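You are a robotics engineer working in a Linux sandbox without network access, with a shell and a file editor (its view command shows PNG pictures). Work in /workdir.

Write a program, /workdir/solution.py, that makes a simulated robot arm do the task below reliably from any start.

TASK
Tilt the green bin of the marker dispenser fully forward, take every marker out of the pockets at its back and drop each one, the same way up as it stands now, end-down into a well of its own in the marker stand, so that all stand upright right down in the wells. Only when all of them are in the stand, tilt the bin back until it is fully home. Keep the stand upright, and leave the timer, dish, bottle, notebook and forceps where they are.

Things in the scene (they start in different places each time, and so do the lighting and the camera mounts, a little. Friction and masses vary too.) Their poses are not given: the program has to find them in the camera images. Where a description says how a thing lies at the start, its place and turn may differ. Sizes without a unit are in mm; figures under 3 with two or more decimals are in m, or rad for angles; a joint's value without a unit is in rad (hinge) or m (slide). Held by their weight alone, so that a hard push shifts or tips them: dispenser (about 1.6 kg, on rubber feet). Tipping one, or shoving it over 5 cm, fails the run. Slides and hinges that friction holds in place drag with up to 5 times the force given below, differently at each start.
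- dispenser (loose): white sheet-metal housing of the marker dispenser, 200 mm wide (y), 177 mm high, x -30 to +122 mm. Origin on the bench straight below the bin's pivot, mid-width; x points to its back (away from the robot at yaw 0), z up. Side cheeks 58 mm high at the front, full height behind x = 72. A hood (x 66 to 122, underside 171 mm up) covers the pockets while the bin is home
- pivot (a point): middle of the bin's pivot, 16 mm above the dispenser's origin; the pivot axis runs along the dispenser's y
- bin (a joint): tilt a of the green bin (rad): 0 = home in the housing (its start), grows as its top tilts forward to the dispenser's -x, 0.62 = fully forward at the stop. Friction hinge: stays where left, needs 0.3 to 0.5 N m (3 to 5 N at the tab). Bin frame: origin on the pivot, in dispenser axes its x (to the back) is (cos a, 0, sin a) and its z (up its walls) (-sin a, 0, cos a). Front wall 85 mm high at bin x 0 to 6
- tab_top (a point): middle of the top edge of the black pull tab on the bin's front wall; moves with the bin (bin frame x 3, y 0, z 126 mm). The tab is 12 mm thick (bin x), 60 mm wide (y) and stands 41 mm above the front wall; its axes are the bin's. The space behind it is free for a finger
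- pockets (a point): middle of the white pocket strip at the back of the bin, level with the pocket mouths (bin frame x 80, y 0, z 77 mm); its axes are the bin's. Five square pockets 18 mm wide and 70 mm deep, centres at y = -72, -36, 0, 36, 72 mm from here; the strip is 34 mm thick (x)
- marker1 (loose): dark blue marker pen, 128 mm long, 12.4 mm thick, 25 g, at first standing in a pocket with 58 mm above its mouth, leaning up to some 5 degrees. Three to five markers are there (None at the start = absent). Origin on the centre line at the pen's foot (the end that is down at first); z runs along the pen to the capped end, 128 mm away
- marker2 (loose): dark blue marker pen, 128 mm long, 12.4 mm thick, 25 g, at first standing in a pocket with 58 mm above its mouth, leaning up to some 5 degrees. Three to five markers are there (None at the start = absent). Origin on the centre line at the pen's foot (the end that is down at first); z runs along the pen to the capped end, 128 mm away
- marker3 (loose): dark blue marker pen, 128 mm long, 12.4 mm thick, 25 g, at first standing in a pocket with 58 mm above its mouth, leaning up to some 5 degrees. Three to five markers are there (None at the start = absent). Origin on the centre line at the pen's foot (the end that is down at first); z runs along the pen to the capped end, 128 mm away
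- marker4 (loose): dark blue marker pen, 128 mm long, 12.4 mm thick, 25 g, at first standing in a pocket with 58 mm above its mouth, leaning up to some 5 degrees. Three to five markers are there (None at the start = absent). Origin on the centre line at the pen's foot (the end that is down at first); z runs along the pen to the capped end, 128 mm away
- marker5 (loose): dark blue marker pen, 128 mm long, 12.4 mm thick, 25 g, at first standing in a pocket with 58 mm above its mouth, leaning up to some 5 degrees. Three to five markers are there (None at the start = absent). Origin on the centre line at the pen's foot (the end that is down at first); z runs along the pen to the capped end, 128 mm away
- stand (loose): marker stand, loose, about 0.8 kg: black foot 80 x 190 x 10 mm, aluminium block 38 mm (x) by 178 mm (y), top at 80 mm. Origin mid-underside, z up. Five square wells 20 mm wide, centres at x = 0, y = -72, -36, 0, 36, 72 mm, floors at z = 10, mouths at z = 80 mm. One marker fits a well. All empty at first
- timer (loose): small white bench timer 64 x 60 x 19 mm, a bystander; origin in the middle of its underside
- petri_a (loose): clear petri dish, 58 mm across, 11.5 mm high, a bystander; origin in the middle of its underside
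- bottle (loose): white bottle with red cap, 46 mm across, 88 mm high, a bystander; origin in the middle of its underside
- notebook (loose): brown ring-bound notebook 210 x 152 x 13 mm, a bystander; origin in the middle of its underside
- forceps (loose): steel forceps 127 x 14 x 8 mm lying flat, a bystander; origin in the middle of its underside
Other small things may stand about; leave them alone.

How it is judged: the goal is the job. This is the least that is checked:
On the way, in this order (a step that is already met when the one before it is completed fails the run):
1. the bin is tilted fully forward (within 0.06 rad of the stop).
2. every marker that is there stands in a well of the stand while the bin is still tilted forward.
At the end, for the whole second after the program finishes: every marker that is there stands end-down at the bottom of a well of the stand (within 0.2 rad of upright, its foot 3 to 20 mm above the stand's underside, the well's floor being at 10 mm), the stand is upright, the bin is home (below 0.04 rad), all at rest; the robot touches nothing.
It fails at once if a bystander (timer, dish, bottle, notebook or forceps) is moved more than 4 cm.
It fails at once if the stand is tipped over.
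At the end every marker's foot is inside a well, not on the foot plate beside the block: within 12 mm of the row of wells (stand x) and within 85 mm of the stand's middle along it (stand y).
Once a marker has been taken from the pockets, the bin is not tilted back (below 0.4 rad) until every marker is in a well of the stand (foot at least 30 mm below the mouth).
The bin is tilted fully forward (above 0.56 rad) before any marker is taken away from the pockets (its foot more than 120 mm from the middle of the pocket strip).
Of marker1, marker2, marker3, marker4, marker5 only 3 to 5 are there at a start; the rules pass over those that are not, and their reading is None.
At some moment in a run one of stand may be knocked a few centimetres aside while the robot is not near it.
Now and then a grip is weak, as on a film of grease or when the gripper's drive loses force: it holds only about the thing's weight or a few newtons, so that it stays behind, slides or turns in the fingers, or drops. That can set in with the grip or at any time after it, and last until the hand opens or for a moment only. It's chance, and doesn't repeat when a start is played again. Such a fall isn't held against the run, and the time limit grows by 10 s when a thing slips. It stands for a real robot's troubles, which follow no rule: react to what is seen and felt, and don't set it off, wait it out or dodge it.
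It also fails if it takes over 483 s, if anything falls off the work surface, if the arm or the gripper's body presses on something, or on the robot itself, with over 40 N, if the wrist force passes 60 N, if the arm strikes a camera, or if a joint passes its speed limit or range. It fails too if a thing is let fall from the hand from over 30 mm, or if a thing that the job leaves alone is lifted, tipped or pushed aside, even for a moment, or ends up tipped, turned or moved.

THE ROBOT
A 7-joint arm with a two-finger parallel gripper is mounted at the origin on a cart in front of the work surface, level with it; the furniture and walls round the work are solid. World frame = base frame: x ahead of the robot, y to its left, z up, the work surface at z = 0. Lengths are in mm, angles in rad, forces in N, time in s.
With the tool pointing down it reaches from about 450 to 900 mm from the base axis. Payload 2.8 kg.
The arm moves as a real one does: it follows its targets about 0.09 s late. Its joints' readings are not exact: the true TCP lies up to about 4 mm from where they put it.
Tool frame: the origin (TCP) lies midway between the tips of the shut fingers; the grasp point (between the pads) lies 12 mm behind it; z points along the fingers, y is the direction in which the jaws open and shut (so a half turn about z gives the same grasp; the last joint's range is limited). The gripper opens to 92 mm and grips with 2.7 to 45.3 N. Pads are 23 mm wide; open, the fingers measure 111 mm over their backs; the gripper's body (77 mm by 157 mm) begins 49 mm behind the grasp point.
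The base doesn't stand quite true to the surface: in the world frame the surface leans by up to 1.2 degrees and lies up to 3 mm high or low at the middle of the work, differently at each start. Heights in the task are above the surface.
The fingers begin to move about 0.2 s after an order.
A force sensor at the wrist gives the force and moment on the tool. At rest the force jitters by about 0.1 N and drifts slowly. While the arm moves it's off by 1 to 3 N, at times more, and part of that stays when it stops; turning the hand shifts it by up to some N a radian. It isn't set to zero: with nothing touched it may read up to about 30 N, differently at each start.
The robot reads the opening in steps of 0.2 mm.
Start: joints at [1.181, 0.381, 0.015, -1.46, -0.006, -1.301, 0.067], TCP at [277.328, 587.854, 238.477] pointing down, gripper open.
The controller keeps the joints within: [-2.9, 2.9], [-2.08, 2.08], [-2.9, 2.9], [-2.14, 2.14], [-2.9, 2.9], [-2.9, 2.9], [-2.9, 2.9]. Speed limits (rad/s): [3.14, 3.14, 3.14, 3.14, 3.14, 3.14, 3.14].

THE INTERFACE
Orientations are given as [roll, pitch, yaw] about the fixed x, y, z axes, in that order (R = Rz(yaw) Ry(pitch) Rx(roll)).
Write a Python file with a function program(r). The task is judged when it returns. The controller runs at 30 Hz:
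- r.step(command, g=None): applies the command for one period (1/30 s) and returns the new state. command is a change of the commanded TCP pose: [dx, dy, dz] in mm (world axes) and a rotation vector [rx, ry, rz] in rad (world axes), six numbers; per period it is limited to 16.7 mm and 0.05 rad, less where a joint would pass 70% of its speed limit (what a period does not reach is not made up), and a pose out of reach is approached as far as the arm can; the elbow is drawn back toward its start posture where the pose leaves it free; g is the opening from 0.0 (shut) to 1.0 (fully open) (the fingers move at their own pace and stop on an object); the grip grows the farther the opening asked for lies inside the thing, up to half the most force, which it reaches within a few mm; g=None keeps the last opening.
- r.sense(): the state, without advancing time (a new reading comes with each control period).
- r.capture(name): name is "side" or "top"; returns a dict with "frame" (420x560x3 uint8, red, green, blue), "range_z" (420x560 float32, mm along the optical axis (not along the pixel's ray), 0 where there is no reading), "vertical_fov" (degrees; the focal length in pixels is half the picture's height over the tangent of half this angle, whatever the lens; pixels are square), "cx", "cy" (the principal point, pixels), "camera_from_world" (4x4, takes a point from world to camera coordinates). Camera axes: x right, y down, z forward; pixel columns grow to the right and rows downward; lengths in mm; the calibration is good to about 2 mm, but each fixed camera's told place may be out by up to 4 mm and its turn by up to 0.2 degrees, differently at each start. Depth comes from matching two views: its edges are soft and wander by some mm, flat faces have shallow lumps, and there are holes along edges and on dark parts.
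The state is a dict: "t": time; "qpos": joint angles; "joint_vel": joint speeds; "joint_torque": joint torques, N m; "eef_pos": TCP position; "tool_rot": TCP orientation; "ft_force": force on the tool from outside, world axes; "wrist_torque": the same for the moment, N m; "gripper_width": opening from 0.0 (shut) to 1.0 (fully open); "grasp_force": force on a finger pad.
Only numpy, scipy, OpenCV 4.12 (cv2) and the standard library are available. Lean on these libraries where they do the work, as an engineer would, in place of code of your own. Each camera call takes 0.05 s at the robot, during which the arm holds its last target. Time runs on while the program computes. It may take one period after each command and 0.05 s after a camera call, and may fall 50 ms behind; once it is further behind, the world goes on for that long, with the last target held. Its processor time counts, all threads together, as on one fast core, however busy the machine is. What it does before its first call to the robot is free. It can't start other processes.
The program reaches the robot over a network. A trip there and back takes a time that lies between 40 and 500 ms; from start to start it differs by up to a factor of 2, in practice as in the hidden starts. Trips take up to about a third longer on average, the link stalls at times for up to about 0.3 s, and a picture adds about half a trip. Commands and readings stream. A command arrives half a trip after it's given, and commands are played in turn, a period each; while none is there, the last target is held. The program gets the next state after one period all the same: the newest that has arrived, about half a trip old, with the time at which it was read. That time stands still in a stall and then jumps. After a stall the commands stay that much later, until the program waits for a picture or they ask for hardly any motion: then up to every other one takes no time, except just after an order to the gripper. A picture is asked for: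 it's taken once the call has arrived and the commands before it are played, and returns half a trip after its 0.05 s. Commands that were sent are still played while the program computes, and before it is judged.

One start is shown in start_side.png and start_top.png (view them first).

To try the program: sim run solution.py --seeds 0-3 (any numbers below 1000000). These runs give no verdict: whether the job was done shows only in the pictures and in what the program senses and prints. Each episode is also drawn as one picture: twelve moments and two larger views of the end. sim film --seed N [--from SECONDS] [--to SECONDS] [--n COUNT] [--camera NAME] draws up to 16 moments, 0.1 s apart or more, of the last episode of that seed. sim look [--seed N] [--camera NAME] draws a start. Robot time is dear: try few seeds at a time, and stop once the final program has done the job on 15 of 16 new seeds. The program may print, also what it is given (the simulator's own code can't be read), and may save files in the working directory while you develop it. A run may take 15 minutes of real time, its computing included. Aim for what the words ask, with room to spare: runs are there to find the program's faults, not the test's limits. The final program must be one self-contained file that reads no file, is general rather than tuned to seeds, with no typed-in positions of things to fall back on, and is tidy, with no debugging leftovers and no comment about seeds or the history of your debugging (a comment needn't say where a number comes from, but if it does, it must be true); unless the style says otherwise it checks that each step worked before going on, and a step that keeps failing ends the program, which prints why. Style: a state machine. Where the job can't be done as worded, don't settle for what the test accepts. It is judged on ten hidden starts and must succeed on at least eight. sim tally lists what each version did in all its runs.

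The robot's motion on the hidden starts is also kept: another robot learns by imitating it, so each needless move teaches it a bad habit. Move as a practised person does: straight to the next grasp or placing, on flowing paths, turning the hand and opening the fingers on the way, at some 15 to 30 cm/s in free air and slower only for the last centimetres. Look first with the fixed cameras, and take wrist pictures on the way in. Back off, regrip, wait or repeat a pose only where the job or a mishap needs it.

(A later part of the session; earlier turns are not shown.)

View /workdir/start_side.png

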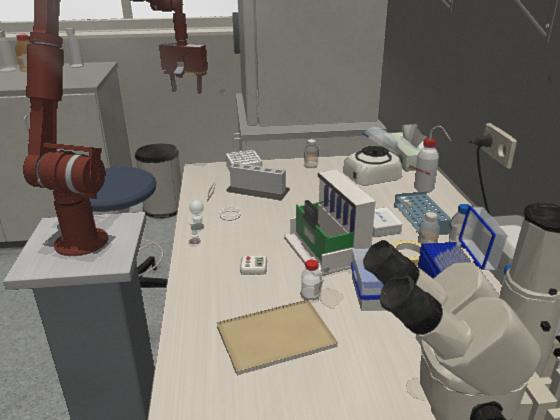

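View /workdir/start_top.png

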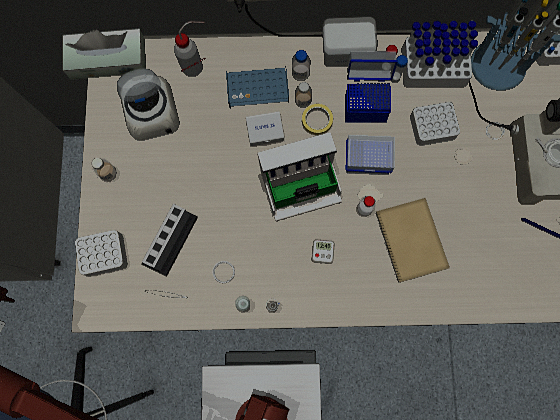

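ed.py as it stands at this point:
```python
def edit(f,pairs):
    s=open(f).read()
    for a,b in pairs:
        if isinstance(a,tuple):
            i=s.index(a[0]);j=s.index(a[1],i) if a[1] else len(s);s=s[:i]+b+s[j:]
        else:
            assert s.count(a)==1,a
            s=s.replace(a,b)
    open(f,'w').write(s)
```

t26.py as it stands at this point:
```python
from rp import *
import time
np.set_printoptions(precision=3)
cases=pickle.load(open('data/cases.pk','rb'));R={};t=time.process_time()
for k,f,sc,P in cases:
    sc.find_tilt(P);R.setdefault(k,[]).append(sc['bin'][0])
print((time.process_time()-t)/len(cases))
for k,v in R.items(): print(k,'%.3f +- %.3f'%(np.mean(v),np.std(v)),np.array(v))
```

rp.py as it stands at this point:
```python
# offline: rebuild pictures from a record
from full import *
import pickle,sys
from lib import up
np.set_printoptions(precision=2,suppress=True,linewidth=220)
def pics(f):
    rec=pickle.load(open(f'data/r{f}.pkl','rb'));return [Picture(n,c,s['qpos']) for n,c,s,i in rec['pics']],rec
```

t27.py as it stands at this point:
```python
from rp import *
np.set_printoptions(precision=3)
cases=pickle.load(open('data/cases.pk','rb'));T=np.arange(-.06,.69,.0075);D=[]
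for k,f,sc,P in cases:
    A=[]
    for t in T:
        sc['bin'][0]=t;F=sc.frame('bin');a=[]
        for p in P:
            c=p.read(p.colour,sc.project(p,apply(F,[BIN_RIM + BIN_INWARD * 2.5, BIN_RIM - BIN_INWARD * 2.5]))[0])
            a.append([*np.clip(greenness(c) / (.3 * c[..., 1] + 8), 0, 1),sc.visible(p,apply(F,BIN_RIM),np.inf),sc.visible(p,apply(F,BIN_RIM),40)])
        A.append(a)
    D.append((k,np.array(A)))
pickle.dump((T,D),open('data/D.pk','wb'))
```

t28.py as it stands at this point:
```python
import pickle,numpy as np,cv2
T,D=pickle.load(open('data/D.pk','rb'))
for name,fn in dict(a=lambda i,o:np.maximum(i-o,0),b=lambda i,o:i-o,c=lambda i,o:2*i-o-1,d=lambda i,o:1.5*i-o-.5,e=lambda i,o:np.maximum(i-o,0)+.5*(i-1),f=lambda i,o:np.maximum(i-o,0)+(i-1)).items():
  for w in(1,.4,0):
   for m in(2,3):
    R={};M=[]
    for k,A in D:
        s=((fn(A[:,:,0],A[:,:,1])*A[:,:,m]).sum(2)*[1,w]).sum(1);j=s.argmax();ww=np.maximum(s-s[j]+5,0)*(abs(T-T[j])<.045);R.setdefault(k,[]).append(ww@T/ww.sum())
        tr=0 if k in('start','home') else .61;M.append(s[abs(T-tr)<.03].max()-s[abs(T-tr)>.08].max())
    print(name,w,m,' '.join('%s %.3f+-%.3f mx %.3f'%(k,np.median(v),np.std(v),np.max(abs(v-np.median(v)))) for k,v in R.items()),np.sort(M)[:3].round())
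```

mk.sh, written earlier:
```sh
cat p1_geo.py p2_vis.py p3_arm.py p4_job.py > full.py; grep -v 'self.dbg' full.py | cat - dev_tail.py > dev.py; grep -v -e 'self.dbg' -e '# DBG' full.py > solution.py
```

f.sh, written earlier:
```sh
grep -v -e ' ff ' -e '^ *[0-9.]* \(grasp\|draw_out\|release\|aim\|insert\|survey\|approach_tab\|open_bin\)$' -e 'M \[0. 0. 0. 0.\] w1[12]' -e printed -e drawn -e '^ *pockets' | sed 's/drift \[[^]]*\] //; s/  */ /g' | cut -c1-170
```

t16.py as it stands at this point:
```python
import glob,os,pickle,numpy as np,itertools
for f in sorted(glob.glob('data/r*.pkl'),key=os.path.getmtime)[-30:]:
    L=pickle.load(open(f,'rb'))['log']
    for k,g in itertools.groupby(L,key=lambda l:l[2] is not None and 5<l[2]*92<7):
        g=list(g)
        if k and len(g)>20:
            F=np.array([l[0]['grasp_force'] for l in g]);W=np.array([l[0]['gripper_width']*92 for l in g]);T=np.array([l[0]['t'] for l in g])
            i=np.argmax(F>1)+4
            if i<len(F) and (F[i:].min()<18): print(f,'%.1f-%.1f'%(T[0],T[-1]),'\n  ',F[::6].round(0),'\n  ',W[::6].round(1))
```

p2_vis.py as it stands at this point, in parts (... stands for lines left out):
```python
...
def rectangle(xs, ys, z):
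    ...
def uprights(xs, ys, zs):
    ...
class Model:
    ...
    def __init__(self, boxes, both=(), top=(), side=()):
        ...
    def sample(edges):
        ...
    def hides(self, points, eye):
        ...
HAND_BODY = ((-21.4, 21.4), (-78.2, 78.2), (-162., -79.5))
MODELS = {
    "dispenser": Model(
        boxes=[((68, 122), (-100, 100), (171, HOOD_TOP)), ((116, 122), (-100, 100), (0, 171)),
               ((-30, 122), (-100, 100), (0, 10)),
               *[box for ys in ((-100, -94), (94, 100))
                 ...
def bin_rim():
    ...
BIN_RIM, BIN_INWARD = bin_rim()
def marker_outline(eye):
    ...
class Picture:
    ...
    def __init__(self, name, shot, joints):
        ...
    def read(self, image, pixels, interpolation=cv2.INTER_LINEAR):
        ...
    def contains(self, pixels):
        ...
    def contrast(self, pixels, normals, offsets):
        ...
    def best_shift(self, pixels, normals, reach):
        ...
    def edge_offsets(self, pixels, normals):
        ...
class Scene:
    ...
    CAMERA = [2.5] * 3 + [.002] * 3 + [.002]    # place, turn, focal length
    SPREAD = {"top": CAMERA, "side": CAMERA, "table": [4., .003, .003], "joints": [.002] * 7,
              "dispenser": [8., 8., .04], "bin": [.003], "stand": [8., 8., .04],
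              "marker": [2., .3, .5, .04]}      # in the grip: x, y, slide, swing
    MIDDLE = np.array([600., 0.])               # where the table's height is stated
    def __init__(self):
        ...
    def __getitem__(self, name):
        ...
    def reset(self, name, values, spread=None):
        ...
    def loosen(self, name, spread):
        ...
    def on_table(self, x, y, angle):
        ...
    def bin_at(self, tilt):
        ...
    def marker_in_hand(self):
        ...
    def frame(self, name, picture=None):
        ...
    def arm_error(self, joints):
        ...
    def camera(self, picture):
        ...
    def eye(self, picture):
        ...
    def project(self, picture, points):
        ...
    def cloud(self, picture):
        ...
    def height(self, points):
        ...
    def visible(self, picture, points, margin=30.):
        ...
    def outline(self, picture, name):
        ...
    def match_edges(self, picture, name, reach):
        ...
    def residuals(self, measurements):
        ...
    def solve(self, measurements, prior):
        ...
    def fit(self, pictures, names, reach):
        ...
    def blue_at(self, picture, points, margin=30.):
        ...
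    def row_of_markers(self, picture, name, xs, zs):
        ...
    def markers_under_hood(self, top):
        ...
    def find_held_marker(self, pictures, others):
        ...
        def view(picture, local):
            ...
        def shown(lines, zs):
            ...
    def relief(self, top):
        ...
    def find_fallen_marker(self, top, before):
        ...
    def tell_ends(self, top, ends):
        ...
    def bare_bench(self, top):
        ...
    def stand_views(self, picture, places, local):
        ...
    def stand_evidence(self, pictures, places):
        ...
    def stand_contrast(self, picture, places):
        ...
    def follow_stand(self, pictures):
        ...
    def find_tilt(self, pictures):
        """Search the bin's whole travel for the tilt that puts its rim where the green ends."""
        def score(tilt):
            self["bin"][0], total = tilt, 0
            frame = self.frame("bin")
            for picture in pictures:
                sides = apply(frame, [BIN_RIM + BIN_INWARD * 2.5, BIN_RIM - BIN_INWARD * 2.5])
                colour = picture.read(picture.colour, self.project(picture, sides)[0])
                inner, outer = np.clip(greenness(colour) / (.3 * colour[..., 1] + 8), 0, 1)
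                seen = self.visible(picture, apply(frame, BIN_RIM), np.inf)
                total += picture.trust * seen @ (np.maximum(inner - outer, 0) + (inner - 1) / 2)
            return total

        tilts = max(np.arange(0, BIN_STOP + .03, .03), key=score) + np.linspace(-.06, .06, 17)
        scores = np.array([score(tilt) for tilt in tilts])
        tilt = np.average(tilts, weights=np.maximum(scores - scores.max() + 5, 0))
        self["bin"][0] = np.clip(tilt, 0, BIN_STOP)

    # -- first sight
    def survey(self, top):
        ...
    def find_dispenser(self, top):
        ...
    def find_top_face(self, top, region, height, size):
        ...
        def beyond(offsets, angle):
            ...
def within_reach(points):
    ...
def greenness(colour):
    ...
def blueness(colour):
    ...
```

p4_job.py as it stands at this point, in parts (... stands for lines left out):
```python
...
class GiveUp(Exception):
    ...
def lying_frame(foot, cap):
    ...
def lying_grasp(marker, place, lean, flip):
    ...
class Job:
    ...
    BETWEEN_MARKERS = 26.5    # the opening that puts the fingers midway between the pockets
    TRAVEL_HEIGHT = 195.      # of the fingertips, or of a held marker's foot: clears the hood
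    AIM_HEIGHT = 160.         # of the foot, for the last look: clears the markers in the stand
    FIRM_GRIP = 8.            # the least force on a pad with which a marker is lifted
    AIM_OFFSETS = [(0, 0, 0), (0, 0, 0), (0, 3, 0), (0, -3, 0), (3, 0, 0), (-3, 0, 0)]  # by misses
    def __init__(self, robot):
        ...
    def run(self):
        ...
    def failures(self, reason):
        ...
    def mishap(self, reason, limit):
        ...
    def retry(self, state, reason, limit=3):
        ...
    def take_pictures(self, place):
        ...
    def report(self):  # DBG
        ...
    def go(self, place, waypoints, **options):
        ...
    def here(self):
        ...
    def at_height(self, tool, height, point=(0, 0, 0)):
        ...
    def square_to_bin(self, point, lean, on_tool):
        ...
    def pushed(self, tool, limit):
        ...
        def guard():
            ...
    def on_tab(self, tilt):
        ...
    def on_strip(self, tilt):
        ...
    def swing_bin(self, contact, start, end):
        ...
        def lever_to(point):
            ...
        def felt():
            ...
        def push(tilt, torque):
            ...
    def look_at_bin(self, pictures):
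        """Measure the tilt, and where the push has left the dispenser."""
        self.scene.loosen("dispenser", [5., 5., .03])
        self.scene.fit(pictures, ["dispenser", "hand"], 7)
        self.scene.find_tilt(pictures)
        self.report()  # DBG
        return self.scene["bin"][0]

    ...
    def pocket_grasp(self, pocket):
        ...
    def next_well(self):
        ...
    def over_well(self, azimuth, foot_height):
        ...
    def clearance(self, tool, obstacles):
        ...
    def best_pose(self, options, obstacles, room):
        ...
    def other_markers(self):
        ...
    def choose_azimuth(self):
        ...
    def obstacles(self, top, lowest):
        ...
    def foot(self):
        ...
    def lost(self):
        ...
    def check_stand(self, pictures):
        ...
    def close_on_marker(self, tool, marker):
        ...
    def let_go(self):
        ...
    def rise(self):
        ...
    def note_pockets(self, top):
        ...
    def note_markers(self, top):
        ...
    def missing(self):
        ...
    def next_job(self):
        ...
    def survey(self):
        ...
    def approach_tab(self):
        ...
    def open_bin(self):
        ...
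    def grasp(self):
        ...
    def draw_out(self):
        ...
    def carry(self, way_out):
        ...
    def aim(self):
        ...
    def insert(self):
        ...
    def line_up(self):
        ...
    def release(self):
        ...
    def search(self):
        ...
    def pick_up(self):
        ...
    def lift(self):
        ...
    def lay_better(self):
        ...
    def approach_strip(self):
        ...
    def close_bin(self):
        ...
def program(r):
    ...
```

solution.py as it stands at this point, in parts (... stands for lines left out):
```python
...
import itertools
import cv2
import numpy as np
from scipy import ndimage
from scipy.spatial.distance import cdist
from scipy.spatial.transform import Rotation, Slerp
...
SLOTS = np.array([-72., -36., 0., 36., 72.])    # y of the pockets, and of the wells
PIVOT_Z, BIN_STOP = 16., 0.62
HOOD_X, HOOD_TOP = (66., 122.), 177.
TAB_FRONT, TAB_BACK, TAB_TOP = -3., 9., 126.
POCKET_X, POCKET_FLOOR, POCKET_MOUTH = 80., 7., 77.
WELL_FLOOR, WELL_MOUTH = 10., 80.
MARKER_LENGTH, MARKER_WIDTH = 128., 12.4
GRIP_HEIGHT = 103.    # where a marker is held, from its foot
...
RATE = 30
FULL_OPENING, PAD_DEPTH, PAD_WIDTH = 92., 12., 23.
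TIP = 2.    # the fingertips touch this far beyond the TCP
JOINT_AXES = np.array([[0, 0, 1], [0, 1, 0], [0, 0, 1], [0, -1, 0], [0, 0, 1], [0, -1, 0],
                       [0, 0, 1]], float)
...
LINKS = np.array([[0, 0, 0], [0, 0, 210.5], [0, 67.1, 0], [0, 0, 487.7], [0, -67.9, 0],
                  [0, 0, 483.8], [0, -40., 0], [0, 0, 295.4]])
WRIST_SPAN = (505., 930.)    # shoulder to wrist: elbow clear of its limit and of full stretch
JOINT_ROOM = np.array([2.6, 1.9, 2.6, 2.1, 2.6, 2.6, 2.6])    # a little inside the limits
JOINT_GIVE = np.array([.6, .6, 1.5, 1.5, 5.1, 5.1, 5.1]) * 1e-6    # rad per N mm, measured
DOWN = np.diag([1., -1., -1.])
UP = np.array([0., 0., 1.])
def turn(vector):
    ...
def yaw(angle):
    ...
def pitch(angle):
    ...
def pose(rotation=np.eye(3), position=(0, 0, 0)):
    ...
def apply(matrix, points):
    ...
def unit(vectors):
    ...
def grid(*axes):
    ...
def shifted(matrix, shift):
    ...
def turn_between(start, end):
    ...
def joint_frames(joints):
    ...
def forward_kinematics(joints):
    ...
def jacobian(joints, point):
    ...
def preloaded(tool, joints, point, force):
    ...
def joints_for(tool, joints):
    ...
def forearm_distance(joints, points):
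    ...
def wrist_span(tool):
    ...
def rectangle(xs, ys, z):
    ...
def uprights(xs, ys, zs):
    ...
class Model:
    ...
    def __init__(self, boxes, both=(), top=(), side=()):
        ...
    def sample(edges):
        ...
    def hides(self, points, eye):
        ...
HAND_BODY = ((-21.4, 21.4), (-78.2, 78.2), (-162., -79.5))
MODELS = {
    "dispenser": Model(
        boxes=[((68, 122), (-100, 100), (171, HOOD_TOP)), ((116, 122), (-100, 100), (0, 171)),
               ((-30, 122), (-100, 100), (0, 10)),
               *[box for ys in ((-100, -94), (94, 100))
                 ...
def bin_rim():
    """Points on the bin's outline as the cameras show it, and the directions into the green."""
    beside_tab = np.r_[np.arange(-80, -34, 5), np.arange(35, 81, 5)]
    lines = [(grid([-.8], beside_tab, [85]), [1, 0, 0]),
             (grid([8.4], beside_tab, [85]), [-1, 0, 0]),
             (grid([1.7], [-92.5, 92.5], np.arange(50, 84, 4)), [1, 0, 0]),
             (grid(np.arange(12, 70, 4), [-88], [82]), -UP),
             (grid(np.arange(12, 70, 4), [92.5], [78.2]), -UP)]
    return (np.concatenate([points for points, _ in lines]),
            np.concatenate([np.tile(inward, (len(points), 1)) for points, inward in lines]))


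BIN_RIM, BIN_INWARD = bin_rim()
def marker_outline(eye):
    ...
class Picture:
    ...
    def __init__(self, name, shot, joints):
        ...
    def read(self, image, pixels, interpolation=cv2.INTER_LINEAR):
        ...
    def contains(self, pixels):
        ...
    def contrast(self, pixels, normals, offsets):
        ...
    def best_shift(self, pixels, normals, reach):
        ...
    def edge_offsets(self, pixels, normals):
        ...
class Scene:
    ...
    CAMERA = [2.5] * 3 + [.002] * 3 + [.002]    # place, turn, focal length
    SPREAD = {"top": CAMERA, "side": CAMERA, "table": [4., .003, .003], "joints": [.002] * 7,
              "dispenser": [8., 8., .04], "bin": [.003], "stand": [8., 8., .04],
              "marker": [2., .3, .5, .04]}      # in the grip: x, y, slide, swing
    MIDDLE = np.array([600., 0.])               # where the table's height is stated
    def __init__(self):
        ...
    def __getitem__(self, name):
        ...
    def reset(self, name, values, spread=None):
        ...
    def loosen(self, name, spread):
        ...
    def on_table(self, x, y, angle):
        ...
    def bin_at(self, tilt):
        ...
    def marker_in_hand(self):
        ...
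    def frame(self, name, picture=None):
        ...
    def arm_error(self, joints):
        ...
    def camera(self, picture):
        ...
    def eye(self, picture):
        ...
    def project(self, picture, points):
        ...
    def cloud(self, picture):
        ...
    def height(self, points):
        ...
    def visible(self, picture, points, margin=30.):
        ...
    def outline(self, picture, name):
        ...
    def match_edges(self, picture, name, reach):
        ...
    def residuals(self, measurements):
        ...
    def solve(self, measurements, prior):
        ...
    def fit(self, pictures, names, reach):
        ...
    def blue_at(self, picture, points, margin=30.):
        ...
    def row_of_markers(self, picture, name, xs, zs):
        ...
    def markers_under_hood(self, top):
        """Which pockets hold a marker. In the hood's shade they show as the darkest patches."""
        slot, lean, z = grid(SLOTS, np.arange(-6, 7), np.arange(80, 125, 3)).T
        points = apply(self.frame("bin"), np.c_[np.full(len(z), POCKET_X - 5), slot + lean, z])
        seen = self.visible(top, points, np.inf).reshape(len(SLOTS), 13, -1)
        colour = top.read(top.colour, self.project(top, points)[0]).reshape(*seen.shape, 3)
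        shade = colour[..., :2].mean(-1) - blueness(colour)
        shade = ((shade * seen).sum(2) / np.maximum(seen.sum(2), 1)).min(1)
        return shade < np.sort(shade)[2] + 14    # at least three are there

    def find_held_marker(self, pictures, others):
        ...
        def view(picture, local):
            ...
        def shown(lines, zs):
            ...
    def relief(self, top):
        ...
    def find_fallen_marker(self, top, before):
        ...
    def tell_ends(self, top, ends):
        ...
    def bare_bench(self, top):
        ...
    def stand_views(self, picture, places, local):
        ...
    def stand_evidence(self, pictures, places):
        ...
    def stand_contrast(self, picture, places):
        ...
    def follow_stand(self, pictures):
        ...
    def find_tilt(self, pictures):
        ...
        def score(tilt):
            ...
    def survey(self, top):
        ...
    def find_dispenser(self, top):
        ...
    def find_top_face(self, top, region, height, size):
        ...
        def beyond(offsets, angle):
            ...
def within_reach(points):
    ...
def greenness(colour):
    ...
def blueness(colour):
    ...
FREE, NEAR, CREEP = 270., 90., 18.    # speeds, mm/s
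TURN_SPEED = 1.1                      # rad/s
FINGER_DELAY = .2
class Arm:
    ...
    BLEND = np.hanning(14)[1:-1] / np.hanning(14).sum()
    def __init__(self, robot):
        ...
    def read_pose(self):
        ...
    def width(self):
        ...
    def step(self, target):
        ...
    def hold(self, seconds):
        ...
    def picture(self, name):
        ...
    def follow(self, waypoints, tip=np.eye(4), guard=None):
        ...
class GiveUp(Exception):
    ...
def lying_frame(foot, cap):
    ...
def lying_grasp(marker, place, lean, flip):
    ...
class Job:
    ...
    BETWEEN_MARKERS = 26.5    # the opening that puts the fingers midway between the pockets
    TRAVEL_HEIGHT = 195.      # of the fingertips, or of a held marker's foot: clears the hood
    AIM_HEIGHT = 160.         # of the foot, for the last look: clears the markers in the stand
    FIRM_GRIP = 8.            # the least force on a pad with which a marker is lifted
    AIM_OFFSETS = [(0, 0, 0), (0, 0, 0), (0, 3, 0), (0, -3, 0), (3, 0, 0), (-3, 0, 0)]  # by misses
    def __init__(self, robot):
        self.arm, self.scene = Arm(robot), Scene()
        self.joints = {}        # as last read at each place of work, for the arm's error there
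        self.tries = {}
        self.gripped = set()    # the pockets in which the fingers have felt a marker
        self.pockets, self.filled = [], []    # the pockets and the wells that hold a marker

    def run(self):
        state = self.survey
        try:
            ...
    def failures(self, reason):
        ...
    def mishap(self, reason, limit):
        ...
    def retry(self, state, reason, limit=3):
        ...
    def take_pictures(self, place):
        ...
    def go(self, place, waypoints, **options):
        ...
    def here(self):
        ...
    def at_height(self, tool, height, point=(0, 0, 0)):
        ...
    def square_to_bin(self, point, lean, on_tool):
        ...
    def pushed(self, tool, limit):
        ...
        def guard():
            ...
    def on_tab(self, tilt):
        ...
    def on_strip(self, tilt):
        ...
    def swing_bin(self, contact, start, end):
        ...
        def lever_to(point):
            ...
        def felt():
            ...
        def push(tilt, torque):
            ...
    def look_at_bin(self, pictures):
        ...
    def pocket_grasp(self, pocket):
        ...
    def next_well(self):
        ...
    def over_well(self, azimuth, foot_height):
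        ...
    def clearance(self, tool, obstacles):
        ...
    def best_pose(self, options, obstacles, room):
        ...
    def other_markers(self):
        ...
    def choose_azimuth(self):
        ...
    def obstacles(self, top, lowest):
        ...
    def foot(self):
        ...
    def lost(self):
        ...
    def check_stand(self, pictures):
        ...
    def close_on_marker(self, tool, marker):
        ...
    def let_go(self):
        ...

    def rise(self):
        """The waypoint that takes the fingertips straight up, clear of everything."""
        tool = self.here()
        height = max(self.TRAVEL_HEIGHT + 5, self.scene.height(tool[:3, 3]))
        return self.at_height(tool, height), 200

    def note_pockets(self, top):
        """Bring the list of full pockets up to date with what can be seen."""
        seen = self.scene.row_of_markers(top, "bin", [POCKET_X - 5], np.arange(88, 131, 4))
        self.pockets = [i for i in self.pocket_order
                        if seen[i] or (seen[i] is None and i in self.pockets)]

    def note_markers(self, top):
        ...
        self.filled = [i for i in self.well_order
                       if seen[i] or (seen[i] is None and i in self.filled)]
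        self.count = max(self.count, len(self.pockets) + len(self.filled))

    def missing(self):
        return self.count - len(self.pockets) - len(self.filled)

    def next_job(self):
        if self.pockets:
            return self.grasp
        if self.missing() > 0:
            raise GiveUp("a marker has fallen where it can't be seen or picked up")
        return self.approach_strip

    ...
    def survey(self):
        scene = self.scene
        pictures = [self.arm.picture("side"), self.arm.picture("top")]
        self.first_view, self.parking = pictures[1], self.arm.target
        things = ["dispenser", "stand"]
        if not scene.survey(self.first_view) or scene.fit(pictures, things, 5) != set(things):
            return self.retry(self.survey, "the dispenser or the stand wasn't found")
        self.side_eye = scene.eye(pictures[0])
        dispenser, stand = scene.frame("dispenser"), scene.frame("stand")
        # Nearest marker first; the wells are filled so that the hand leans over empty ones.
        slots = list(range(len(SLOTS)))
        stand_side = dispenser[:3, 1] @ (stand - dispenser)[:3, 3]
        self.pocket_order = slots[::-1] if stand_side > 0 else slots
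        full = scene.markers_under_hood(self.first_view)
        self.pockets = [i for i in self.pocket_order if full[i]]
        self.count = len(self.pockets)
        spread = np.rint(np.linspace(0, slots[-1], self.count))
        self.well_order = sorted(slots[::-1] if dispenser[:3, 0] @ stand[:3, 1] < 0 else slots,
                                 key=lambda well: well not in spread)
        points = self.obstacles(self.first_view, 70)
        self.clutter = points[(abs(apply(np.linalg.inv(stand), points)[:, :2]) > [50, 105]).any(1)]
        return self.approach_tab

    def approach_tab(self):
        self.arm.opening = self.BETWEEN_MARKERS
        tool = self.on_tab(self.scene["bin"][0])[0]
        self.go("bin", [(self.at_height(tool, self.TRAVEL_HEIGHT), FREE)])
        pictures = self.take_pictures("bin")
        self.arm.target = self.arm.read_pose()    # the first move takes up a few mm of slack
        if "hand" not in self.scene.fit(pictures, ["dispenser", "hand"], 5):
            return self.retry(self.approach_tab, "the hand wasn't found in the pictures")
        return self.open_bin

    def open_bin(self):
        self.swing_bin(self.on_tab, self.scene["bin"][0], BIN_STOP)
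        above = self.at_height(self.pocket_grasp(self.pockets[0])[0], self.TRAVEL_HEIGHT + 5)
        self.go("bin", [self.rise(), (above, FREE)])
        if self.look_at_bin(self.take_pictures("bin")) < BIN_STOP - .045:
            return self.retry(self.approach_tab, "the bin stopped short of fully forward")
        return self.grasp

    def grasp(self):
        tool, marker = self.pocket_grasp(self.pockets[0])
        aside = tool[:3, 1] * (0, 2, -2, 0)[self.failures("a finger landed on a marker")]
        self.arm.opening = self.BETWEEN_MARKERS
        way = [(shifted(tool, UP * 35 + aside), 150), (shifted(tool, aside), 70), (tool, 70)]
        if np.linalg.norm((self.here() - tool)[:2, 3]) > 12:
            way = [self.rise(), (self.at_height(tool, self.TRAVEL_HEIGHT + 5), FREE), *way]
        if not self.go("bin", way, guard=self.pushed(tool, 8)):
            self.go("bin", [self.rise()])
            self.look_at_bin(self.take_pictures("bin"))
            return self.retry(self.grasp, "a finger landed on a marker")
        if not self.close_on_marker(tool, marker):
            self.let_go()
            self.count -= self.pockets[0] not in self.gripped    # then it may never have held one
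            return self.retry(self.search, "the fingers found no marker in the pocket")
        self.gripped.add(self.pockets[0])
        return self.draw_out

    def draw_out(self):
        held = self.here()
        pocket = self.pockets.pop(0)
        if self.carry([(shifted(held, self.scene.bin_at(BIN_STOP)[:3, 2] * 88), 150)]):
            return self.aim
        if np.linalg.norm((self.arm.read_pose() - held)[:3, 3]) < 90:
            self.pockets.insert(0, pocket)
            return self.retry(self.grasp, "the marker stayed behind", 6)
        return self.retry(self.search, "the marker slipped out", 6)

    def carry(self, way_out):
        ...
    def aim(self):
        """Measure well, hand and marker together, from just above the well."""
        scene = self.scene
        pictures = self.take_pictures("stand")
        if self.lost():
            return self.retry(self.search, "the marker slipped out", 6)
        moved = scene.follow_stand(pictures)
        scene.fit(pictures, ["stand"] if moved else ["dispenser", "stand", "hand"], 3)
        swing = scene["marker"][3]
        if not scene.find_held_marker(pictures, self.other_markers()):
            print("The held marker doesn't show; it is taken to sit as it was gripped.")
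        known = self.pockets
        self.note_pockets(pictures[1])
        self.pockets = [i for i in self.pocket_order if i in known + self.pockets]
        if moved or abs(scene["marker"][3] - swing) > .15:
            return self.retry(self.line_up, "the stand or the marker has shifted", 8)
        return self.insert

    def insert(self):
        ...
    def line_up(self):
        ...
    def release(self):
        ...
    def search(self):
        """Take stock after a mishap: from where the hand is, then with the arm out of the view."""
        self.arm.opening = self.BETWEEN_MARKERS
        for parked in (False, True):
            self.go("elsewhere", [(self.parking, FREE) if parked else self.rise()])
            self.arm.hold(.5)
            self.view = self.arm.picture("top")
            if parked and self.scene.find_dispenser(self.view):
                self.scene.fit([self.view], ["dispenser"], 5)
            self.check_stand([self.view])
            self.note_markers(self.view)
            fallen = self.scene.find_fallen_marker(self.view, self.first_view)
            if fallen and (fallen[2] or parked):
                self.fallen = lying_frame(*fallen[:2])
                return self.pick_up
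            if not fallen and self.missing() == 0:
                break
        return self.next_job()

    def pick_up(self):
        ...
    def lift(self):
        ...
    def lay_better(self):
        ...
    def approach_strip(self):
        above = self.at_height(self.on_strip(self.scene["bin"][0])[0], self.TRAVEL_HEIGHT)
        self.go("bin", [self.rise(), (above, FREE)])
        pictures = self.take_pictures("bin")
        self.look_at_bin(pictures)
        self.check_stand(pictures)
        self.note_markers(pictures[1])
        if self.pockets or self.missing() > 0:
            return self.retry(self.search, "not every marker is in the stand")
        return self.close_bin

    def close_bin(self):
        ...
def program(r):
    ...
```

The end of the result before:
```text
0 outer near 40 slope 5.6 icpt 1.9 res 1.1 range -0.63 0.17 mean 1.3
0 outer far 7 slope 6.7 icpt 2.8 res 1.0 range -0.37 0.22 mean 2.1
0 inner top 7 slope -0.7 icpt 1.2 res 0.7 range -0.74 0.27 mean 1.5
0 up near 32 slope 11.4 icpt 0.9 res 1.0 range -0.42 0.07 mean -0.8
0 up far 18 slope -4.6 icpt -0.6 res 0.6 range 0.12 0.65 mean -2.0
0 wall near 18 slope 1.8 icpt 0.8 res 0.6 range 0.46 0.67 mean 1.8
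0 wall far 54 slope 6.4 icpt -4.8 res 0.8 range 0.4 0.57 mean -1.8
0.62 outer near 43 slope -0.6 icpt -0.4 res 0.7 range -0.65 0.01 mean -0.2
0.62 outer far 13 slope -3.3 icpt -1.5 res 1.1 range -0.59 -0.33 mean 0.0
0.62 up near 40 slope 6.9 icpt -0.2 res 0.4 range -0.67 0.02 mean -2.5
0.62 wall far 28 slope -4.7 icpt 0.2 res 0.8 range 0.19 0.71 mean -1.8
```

```bash
cd /workdir && python3 - <<'E'
from ed import edit
edit('p2_vis.py',[("grid([1.7], [-92.5, 92.5], np","grid([0], [-86, 87], np"),
("""        return shade < np.sort(shade)[2] + 14    # at least three are there""","""        return shade < np.sort(shade)[1] + 12"""),
('''"""Which pockets hold a marker. In the hood's shade they show as the darkest patches."""''','''"""Pockets that hold a marker: the darkest patches under the hood. Glare can hide some."""'''),
])
edit('p4_job.py',[
(("        self.gripped = set()","    def run"),
'''        self.pockets, self.filled = [], []    # the pockets and the wells that hold a marker
        self.unseen = set()     # the pockets not yet known to be either full or empty
        self.gripped = set()    # the pockets in which the fingers have felt a marker

'''),
(("    def note_pockets","    def next_job"),
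'''    def add_pockets(self, pockets):
        self.pockets = [i for i in self.pocket_order if i in self.pockets or i in pockets]
        self.unseen -= set(pockets)

    def note_pockets(self, pictures):
        """Note which pockets are seen empty and, from above, where none overlap, which are full."""
        for picture in pictures:
            seen = self.scene.row_of_markers(picture, "bin", [POCKET_X - 5], np.arange(88, 131, 4))
            print('   pk',picture.name,''.join('?' if x is None else 'X' if x else '.' for x in seen),end='')  # DBG
            self.unseen -= {i for i, full in enumerate(seen) if full is False}
            if picture.name == "top":
                self.add_pockets([i for i, full in enumerate(seen) if full])
        print(self.pockets,self.unseen)  # DBG

    def note_wells(self, top):
        seen = self.scene.row_of_markers(top, "stand", [-5, 0, 5], np.arange(90, 135, 4))
        print('   wells',seen)  # DBG
        self.filled = [i for i in self.well_order
                       if seen[i] or (seen[i] is None and i in self.filled)]

    def missing(self):
        """Whether a marker has left its pocket and isn't in a well."""
        return len(self.gripped - set(self.pockets)) > len(self.filled)

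'''),
("""        if self.missing() > 0:
            raise""","""        if self.missing():
            raise"""),
("""        full = scene.markers_under_hood(self.first_view)
        self.pockets = [i for i in self.pocket_order if full[i]]
        self.count = len(self.pockets)
        spread = np.rint(np.linspace(0, slots[-1], self.count))
""","""        self.unseen = set(slots)
        self.add_pockets(np.flatnonzero(scene.markers_under_hood(self.first_view)).tolist())
        spread = np.rint(np.linspace(0, slots[-1], max(len(self.pockets), 3)))
"""),
("""        if self.look_at_bin(self.take_pictures("bin")) < BIN_STOP - .045:
            return self.retry(self.approach_tab, "the bin stopped short of fully forward")
""","""        pictures = self.take_pictures("bin")
        if self.look_at_bin(pictures) < BIN_STOP - .045:
            return self.retry(self.approach_tab, "the bin stopped short of fully forward")
        self.note_pockets(pictures)
"""),
("""            self.count -= self.pockets[0] not in self.gripped    # then it may never have held one
""","""            self.pockets.pop(0)
"""),
("""        known = self.pockets
        self.note_pockets(pictures[1])
        self.pockets = [i for i in self.pocket_order if i in known + self.pockets]
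""","""        self.note_pockets(pictures)
"""),
("""            self.note_markers(self.view)
""","""            self.note_pockets([self.view])
            self.note_wells(self.view)
            if parked:
                self.add_pockets(self.unseen)    # what still can't be seen is felt for
"""),
("if not fallen and self.missing() == 0:","if not (fallen or self.missing() or self.unseen):"),
("""        self.note_markers(pictures[1])
        if self.pockets or self.missing() > 0:
            return self.retry(self.search, "not every marker is in the stand")
""","""        self.note_pockets(pictures)
        self.note_wells(pictures[1])
        if self.pockets:
            return self.retry(self.grasp, "a marker was still in its pocket")
        if self.missing() or self.unseen:
            return self.retry(self.search, "not every marker was seen in the stand")
"""),
])
E
sh mk.sh; awk 'length>100' solution.py; python3 t26.py; cat > t31.py <<'E'
from rp import *
import io,contextlib,glob,os
for f in [int(f[6:-4]) for f in sorted(glob.glob('data/r*.pkl'),key=os.path.getmtime)[-35:]]:
    P,rec=pics(f);sc=Scene();out=[]
    if len(P)<10: continue
    with contextlib.redirect_stdout(io.StringIO()):
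        sc.survey(P[1]);sc.fit(P[:2],['dispenser','stand'],5);out.append(''.join('X' if x else '-' for x in sc.markers_under_hood(P[1])));sc.fit(P[2:4],['dispenser','hand'],5)
        sc.loosen("dispenser", [5., 5., .03]);sc.fit(P[4:6], ["dispenser", "hand"], 7);sc.find_tilt(P[4:6])
        for i in range(4,len(P)-3):
            if P[i].name=='side' and P[i+1].name=='top' and rec['pics'][i+1][2]['t']-rec['pics'][i][2]['t']<1.1:
                out.append('/'.join(''.join('?' if x is None else 'X' if x else '.' for x in sc.row_of_markers(p, "bin", [POCKET_X - 5], np.arange(88, 131, 4))) for p in P[i:i+2]))
    print(f,*out)
E
python3 t31.py
```

```text
0.054375494134615385
start 0.005 +- 0.006 [0.004 0.    0.    0.004 0.004 0.013 0.019 0.02  0.005 0.003 0.    0.    0.016 0.005 0.007 0.008 0.005 0.001 0.    0.002 0.004 0.    0.    0.004 0.028 0.011 0.    0.    0.    0.    0.    0.006 0.007 0.001 0.    0.006
 0.002 0.009 0.    0.001 0.    0.001]
open 0.598 +- 0.064 [0.615 0.612 0.61  0.608 0.608 0.61  0.61  0.609 0.614 0.611 0.613 0.605 0.61  0.613 0.605 0.616 0.61  0.612 0.616 0.611 0.607 0.609 0.61  0.613 0.61  0.277]
open2 0.610 +- 0.005 [0.615 0.612 0.61  0.607 0.609 0.613 0.613 0.61  0.6   0.605 0.615 0.609 0.618 0.611 0.605 0.611 0.595 0.613]
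home 0.004 +- 0.006 [0.    0.003 0.    0.    0.003 0.02  0.017 0.001 0.002 0.    0.    0.    0.013 0.    0.    0.002 0.003 0.01 ]
1706 -XXX- .XXX./.XX?. .XX../.XX.. .X.../.X... .X.../.X... ...../..... ...../....?
1708 XX-XX XXXXX/?X?XX XXXXX/.X.XX .?XXX/...XX ..?XX/...?? ...../....? ...../.?.?.
1842 XXXXX XXX??/?X?XX .XXXX/.XXXX ..XXX/..XXX
1839 X--XX X..XX/X..X? X..X./X..X. X..../X.... ...../..... ...../....?
1843 X-XXX XXXXX/?.X?X .XXXX/..XXX ..XXX/...XX ...XX/?...X ...../??... ...../.?.?.
1844 XXXX- XXXX./XXXX? XXX../XXX.. XX.../XX... X..../X.... ...../..... ...../....?
1875 X-X-X X.X.X/X.X.? X.X../X.X.. X...?/X.... ....?/..... ....?/....?
1883 X-X-X XXXXX/X?X?X ..XX?/..X.X ....X/....X ...../..... ...../.?.?.
2033 X-X-X XXXXX/X?X?X ?????/..X.X ?????/..X.X ?????/..X.X
2167 XXX-- XXX../XX?.? XX.../XX... XX.../XX... XX.../XX... XX.../XX... XX.../XX...
2166 X-X-X XXXXX/??X?X ??XXX/.???? ..XXX/..X.X ..XXX/..X.X ?????/?.X.X ...??/....X ...??/..... ...../.?.?.
2398 XX-XX XX.XX/X?.?X
2400 XXX-- XXX../XX?.? XX.../XX... XX.../XX... XX.../XX... X..../X.... ...../..... ..??./?.?..
2397 X-X-X XXXXX/X?X?X ??XXX/????? ...../..... ...../..... .????/??... .????/??... .????/??... ?????/??... ?????/??...
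2458 XX-X- XX.X./XX.?. XX.../XX... X..../X.... ...../..... ..??./?.?..
2772 XXX-- XXX../.?X?? .XX../.XX.. ..X../..X.. ...../..... ...?./.?.??
2771 XXXXX XXXXX/?X?XX ?X???/.XXXX .?X??/..XXX ..?XX/...XX ...?X/?...X ...../??... ...../.?.?.
2770 XXXXX XXXXX/?XX?X ?XXXX/.XXXX .?XXX/..XXX ...XX/...XX ...?X/....X ...../..... ...../.?.?.
2842 XXX-- XXX../.?X?? .XX../.XX.. .XX../.XX.. .XX../.XX.. .XX../?XX.. ..X../..X.. ...../..... ...?./.?.??
2841 XXXXX XXXXX/?X?XX ?XXXX/.XXXX ?XXXX/?XXXX ?XXXX/.XXXX .?XXX/..XXX ..?XX/...XX ...XX/?...X ...../??... ...../.???.
2843 XX-XX XX.XX/X???X .X.XX/.X.XX .X.XX/.X.XX .X.XX/.X.XX .X.XX/.X.XX ...XX/...XX ....X/....X ...../..... ...??/.?.?.
3172 X--XX X.?XX/????X .????/...XX ??.?X/....X ...../..... ...../.?.?.
3173 XX-X- XXXXX/XX.?. XXX../XX... XX.../X.... ...../..... ...../?..?.
3174 XXXXX XXXX?/X?XXX .XXXX/.XXXX ..XXX/..XXX ...XX/...XX ....X/....X ...../..... ...??/.?.?.
3797 XXXXX XXXXX/XXXX? XXXX./XXXX. XXX../XXX.. XX.../XX... X..../X.... ...../..... ...../?.?..
4168 ---XX ?..../?????
```

```bash
cd /workdir && cat > t32.py <<'E'
from rp import *
np.set_printoptions(precision=3)
cases=pickle.load(open('data/cases.pk','rb'));R={}
for k,f,sc,P in cases:
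    pts=np.concatenate([sc.cloud(p)[(greenness(p.colour)>20)&(p.depth>0)] for p in P])
    x,y,z=apply(np.linalg.inv(sc.bin_at(0)),pts).T
    m=(abs(y)<100)&(abs(np.hypot(x,z)-75)<20)&(z>30);a=np.arctan2(-x,z)[m]
    R.setdefault(k,[]).append([*np.percentile(a,[90,95,98]),m.sum()])
for k,v in R.items(): print(k,np.median(v,0),np.min(v,0),np.max(v,0))
print(R['open'][-1])
E
python3 t32.py; python3 t27.py; python3 t28.py | grep -v ' 0 [23] '
```

```text
start [ -0.016   0.012   0.035 650.   ] [ -0.094  -0.045  -0.019 510.   ] [  0.055   0.072   0.135 857.   ]
open [  0.553   0.592   0.667 942.5  ] [  0.524   0.577   0.629 551.   ] [   0.579    0.667    0.802 1315.   ]
open2 [  0.544   0.589   0.663 999.   ] [  0.519   0.558   0.618 815.   ] [   0.571    0.616    0.705 1395.   ]
home [ -0.016   0.007   0.028 496.   ] [ -0.083  -0.035  -0.015 382.   ] [  0.056   0.082   0.118 689.   ]
[np.float64(0.5745175980222721), np.float64(0.6673519128335473), np.float64(0.802145983669735), np.int64(551)]
a 1 2 start 0.007+-0.069 mx 0.224 open 0.612+-0.004 mx 0.010 open2 0.613+-0.006 mx 0.019 home 0.010+-0.077 mx 0.189 [-8. -5. -4.]
a 1 3 start 0.008+-0.068 mx 0.223 open 0.611+-0.004 mx 0.011 open2 0.612+-0.005 mx 0.018 home 0.011+-0.076 mx 0.194 [-8. -5. -4.]
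a 0.4 2 start 0.005+-0.008 mx 0.023 open 0.612+-0.003 mx 0.007 open2 0.612+-0.006 mx 0.016 home 0.003+-0.008 mx 0.019 [5. 6. 8.]
a 0.4 3 start 0.005+-0.009 mx 0.035 open 0.610+-0.003 mx 0.008 open2 0.611+-0.005 mx 0.015 home 0.006+-0.010 mx 0.030 [4. 6. 7.]
b 1 2 start 0.007+-0.064 mx 0.206 open 0.613+-0.004 mx 0.015 open2 0.612+-0.006 mx 0.019 home 0.007+-0.071 mx 0.191 [-8. -7. -5.]
b 1 3 start 0.008+-0.063 mx 0.205 open 0.612+-0.005 mx 0.016 open2 0.612+-0.005 mx 0.019 home 0.009+-0.068 mx 0.196 [-8. -7. -5.]
b 0.4 2 start 0.005+-0.008 mx 0.023 open 0.612+-0.004 mx 0.016 open2 0.612+-0.005 mx 0.016 home 0.003+-0.009 mx 0.020 [6. 7. 7.]
b 0.4 3 start 0.006+-0.009 mx 0.032 open 0.610+-0.005 mx 0.018 open2 0.612+-0.005 mx 0.015 home 0.006+-0.010 mx 0.029 [6. 6. 7.]
c 1 2 start 0.002+-0.007 mx 0.024 open 0.611+-0.128 mx 0.665 open2 0.609+-0.005 mx 0.018 home -0.001+-0.008 mx 0.017 [-13.   5.  14.]
c 1 3 start 0.003+-0.006 mx 0.017 open 0.609+-0.006 mx 0.023 open2 0.610+-0.005 mx 0.018 home -0.002+-0.008 mx 0.018 [ 9.  9. 12.]
c 0.4 2 start 0.001+-0.008 mx 0.028 open 0.609+-0.126 mx 0.655 open2 0.609+-0.005 mx 0.016 home 0.001+-0.009 mx 0.019 [-14.  11.  15.]
c 0.4 3 start 0.003+-0.006 mx 0.020 open 0.609+-0.007 mx 0.031 open2 0.609+-0.005 mx 0.016 home -0.000+-0.009 mx 0.021 [0. 9. 9.]
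d 1 2 start 0.004+-0.007 mx 0.023 open 0.611+-0.006 mx 0.025 open2 0.610+-0.005 mx 0.018 home -0.001+-0.008 mx 0.017 [ 5.  7. 15.]
d 1 3 start 0.004+-0.006 mx 0.019 open 0.610+-0.006 mx 0.022 open2 0.610+-0.005 mx 0.018 home 0.000+-0.008 mx 0.016 [ 9. 10. 11.]
d 0.4 2 start 0.003+-0.007 mx 0.025 open 0.610+-0.065 mx 0.334 open2 0.610+-0.005 mx 0.016 home 0.002+-0.009 mx 0.019 [-3. 13. 17.]
d 0.4 3 start 0.004+-0.007 mx 0.021 open 0.609+-0.006 mx 0.026 open2 0.611+-0.005 mx 0.016 home 0.003+-0.009 mx 0.018 [ 4. 13. 13.]
e 1 2 start 0.003+-0.007 mx 0.023 open 0.611+-0.005 mx 0.019 open2 0.611+-0.005 mx 0.018 home -0.002+-0.008 mx 0.018 [10. 10. 12.]
e 1 3 start 0.004+-0.006 mx 0.020 open 0.610+-0.005 mx 0.018 open2 0.610+-0.005 mx 0.017 home -0.003+-0.008 mx 0.017 [ 8.  8. 10.]
e 0.4 2 start 0.003+-0.007 mx 0.025 open 0.610+-0.064 mx 0.333 open2 0.610+-0.005 mx 0.016 home 0.001+-0.008 mx 0.019 [-0. 14. 17.]
e 0.4 3 start 0.004+-0.007 mx 0.021 open 0.609+-0.005 mx 0.021 open2 0.610+-0.005 mx 0.016 home -0.001+-0.009 mx 0.020 [ 5. 13. 13.]
f 1 2 start 0.002+-0.007 mx 0.025 open 0.610+-0.127 mx 0.660 open2 0.610+-0.005 mx 0.018 home -0.004+-0.008 mx 0.019 [-9.  5. 16.]
f 1 3 start 0.003+-0.006 mx 0.018 open 0.609+-0.005 mx 0.021 open2 0.609+-0.005 mx 0.018 home -0.004+-0.008 mx 0.016 [ 8. 11. 12.]
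f 0.4 2 start 0.001+-0.007 mx 0.028 open 0.610+-0.126 mx 0.654 open2 0.609+-0.005 mx 0.016 home -0.001+-0.008 mx 0.019 [-11.  12.  15.]
f 0.4 3 start 0.002+-0.007 mx 0.021 open 0.608+-0.006 mx 0.028 open2 0.609+-0.005 mx 0.016 home -0.001+-0.009 mx 0.018 [1. 9. 9.]
```

```bash
cd /workdir && python3 - <<'E'
from ed import edit
edit('p2_vis.py',[
('''"""Search the bin's whole travel for the tilt that puts its rim where the green ends."""''','''"""Roughly, how far forward the green reaches; closely, where the rim meets its edge."""'''),
("(np.maximum(inner - outer, 0) + (inner - 1) / 2)","np.maximum(inner - outer, 0)"),
("""        tilts = max(np.arange(0, BIN_STOP + .03, .03), key=score) + np.linspace(-.06, .06, 17)
""","""        green = np.concatenate([self.cloud(p)[greenness(p.colour) > 20] for p in pictures])
        x, y, z = apply(np.linalg.inv(self.bin_at(0)), green).T
        walls = (abs(y) < 100) & (abs(np.hypot(x, z) - 75) < 20) & (z > 30)
        if walls.sum() < 50:
            return False
        tilts = np.percentile(np.arctan2(-x, z)[walls], 90) + np.linspace(-.09, .15, 33)
"""),
("""np.clip(tilt, 0, BIN_STOP)
""","""np.clip(tilt, 0, BIN_STOP)
        return True
"""),
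])
edit('p4_job.py',[("""        self.scene.find_tilt(pictures)
""","""        if not self.scene.find_tilt(pictures):
            self.mishap("the bin didn't show in the pictures", 2)
            return self.look_at_bin(self.take_pictures("bin"))
""")])
E
sh mk.sh; python3 t26.py; python3 t31.py | tail -3; sim run dev.py --seeds 300 | sh f.sh
```

```text
0.06822409570192307
start 0.007 +- 0.007 [0.006 0.005 0.002 0.006 0.005 0.014 0.022 0.022 0.007 0.005 0.    0.002 0.023 0.007 0.014 0.011 0.009 0.002 0.    0.004 0.006 0.    0.005 0.01  0.028 0.012 0.    0.    0.001 0.004 0.    0.007 0.008 0.001 0.    0.01
 0.005 0.013 0.001 0.005 0.003 0.006]
open 0.612 +- 0.003 [0.616 0.615 0.61  0.611 0.61  0.611 0.612 0.611 0.615 0.61  0.614 0.606 0.609 0.614 0.607 0.618 0.611 0.613 0.618 0.612 0.608 0.611 0.612 0.614 0.613 0.61 ]
open2 0.612 +- 0.005 [0.618 0.615 0.612 0.61  0.612 0.614 0.615 0.611 0.603 0.607 0.618 0.611 0.619 0.612 0.607 0.613 0.596 0.615]
home 0.006 +- 0.007 [0.    0.005 0.001 0.    0.003 0.023 0.019 0.003 0.005 0.    0.    0.    0.018 0.    0.    0.006 0.008 0.012]
3174 XXXXX XXXX?/X?XXX .XXXX/.XXXX ..XXX/..XXX ...XX/...XX ....X/....X ...../..... ...??/.?.?.
3797 XXXXX XXXXX/XXXX? XXXX./XXXX. XXX../XXX.. XX.../XX... X..../X.... ...../..... ...../?.?..
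4168 ---XX .X.XX/??.??
seed 300: ran (53.48 s, 1.44 s of it while the program computed)
 peaks (forces smoothed over 0.04 s; joint_speed as a share of its limit): {'wrist_N': 39.96, 'joint_speed': 0.33}
 face 0.88 face 0.65 shade [63. 72. 67. 30. 29.]
 [3, 4] [0, 2, 4, 1, 3]
 err [0.6 0.1 0.8] D [567.93 177.27 5.7 ] S [531.28 -83.13 2.6 ] bin [0.] M [0. 0. 0. 0.] w26.5 f0.0
 hinge 1254
 err [ 0.6 -0.2 0.5] D [567.94 177.25 5.7 ] S [531.31 -83.26 2.6 ] bin [0.615] M [0. 0. 0. 0.] w26.5 f0.0
 pk side .X.XX pk top .X.X?[1, 3, 4] set()
 err [ 1.7 -0.2 1.4] D [569.13 178.56 5.7 ] S [532.79 -81.67 2.6 ] bin [0.615] M [ 0.25 0. 1. -0.01] w11.8 f22.6
 pk side ...?X pk top ...XX[3, 4] set()
 force [1.1 0.8 1.2]
 err [2.1 1. 1.8] D [569.11 178.53 5.7 ] S [532.82 -81.49 2.61] bin [0.615] M [ 0.25 0. 1. -0.01] w11.8 f22.6
 err [1.7 0.1 1.9] D [568.86 179.15 5.7 ] S [532.43 -80.96 2.61] bin [0.615] M [ 2.03 0.01 1. -0.01] w11.8 f22.6
 pk side .???? pk top ....X[4] set()
 force [1.1 1. 1.4]
 err [1.8 1.5 2.5] D [568.86 179.14 5.7 ] S [532.48 -80.97 2.61] bin [0.615] M [ 2.03 0.01 1. -0.01] w11.8 f22.6
 err [1.6 0.1 1.9] D [568.56 179.24 5.7 ] S [532.02 -80.87 2.61] bin [0.615] M [ 1.25 0. 2. -0.01] w11.8 f22.6
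 pk side ????? pk top .....[] set()
 force [0.9 1.6 1.2]
 41.0 approach_strip
 err [1.5 1.2 2.3] D [568.44 179.29 5.7 ] S [531.93 -80.83 2.61] bin [0.608] M [ 1.29 0. 2. -0.01] w26.5 f0.0
 pk side ..... pk top .????[] set()
 wells [True, False, True, False, True]
 44.0 close_bin
 hinge 992
 err [1.6 1.6 2.7] D [568.43 179.35 5.7 ] S [532.04 -80.65 2.6 ] bin [0.] M [ 1.28 0. 2. -0.01] w0.5 f0.0
 Done: every marker is in the stand and the bin is home.
 saved data/r4378.pkl
1 run
```

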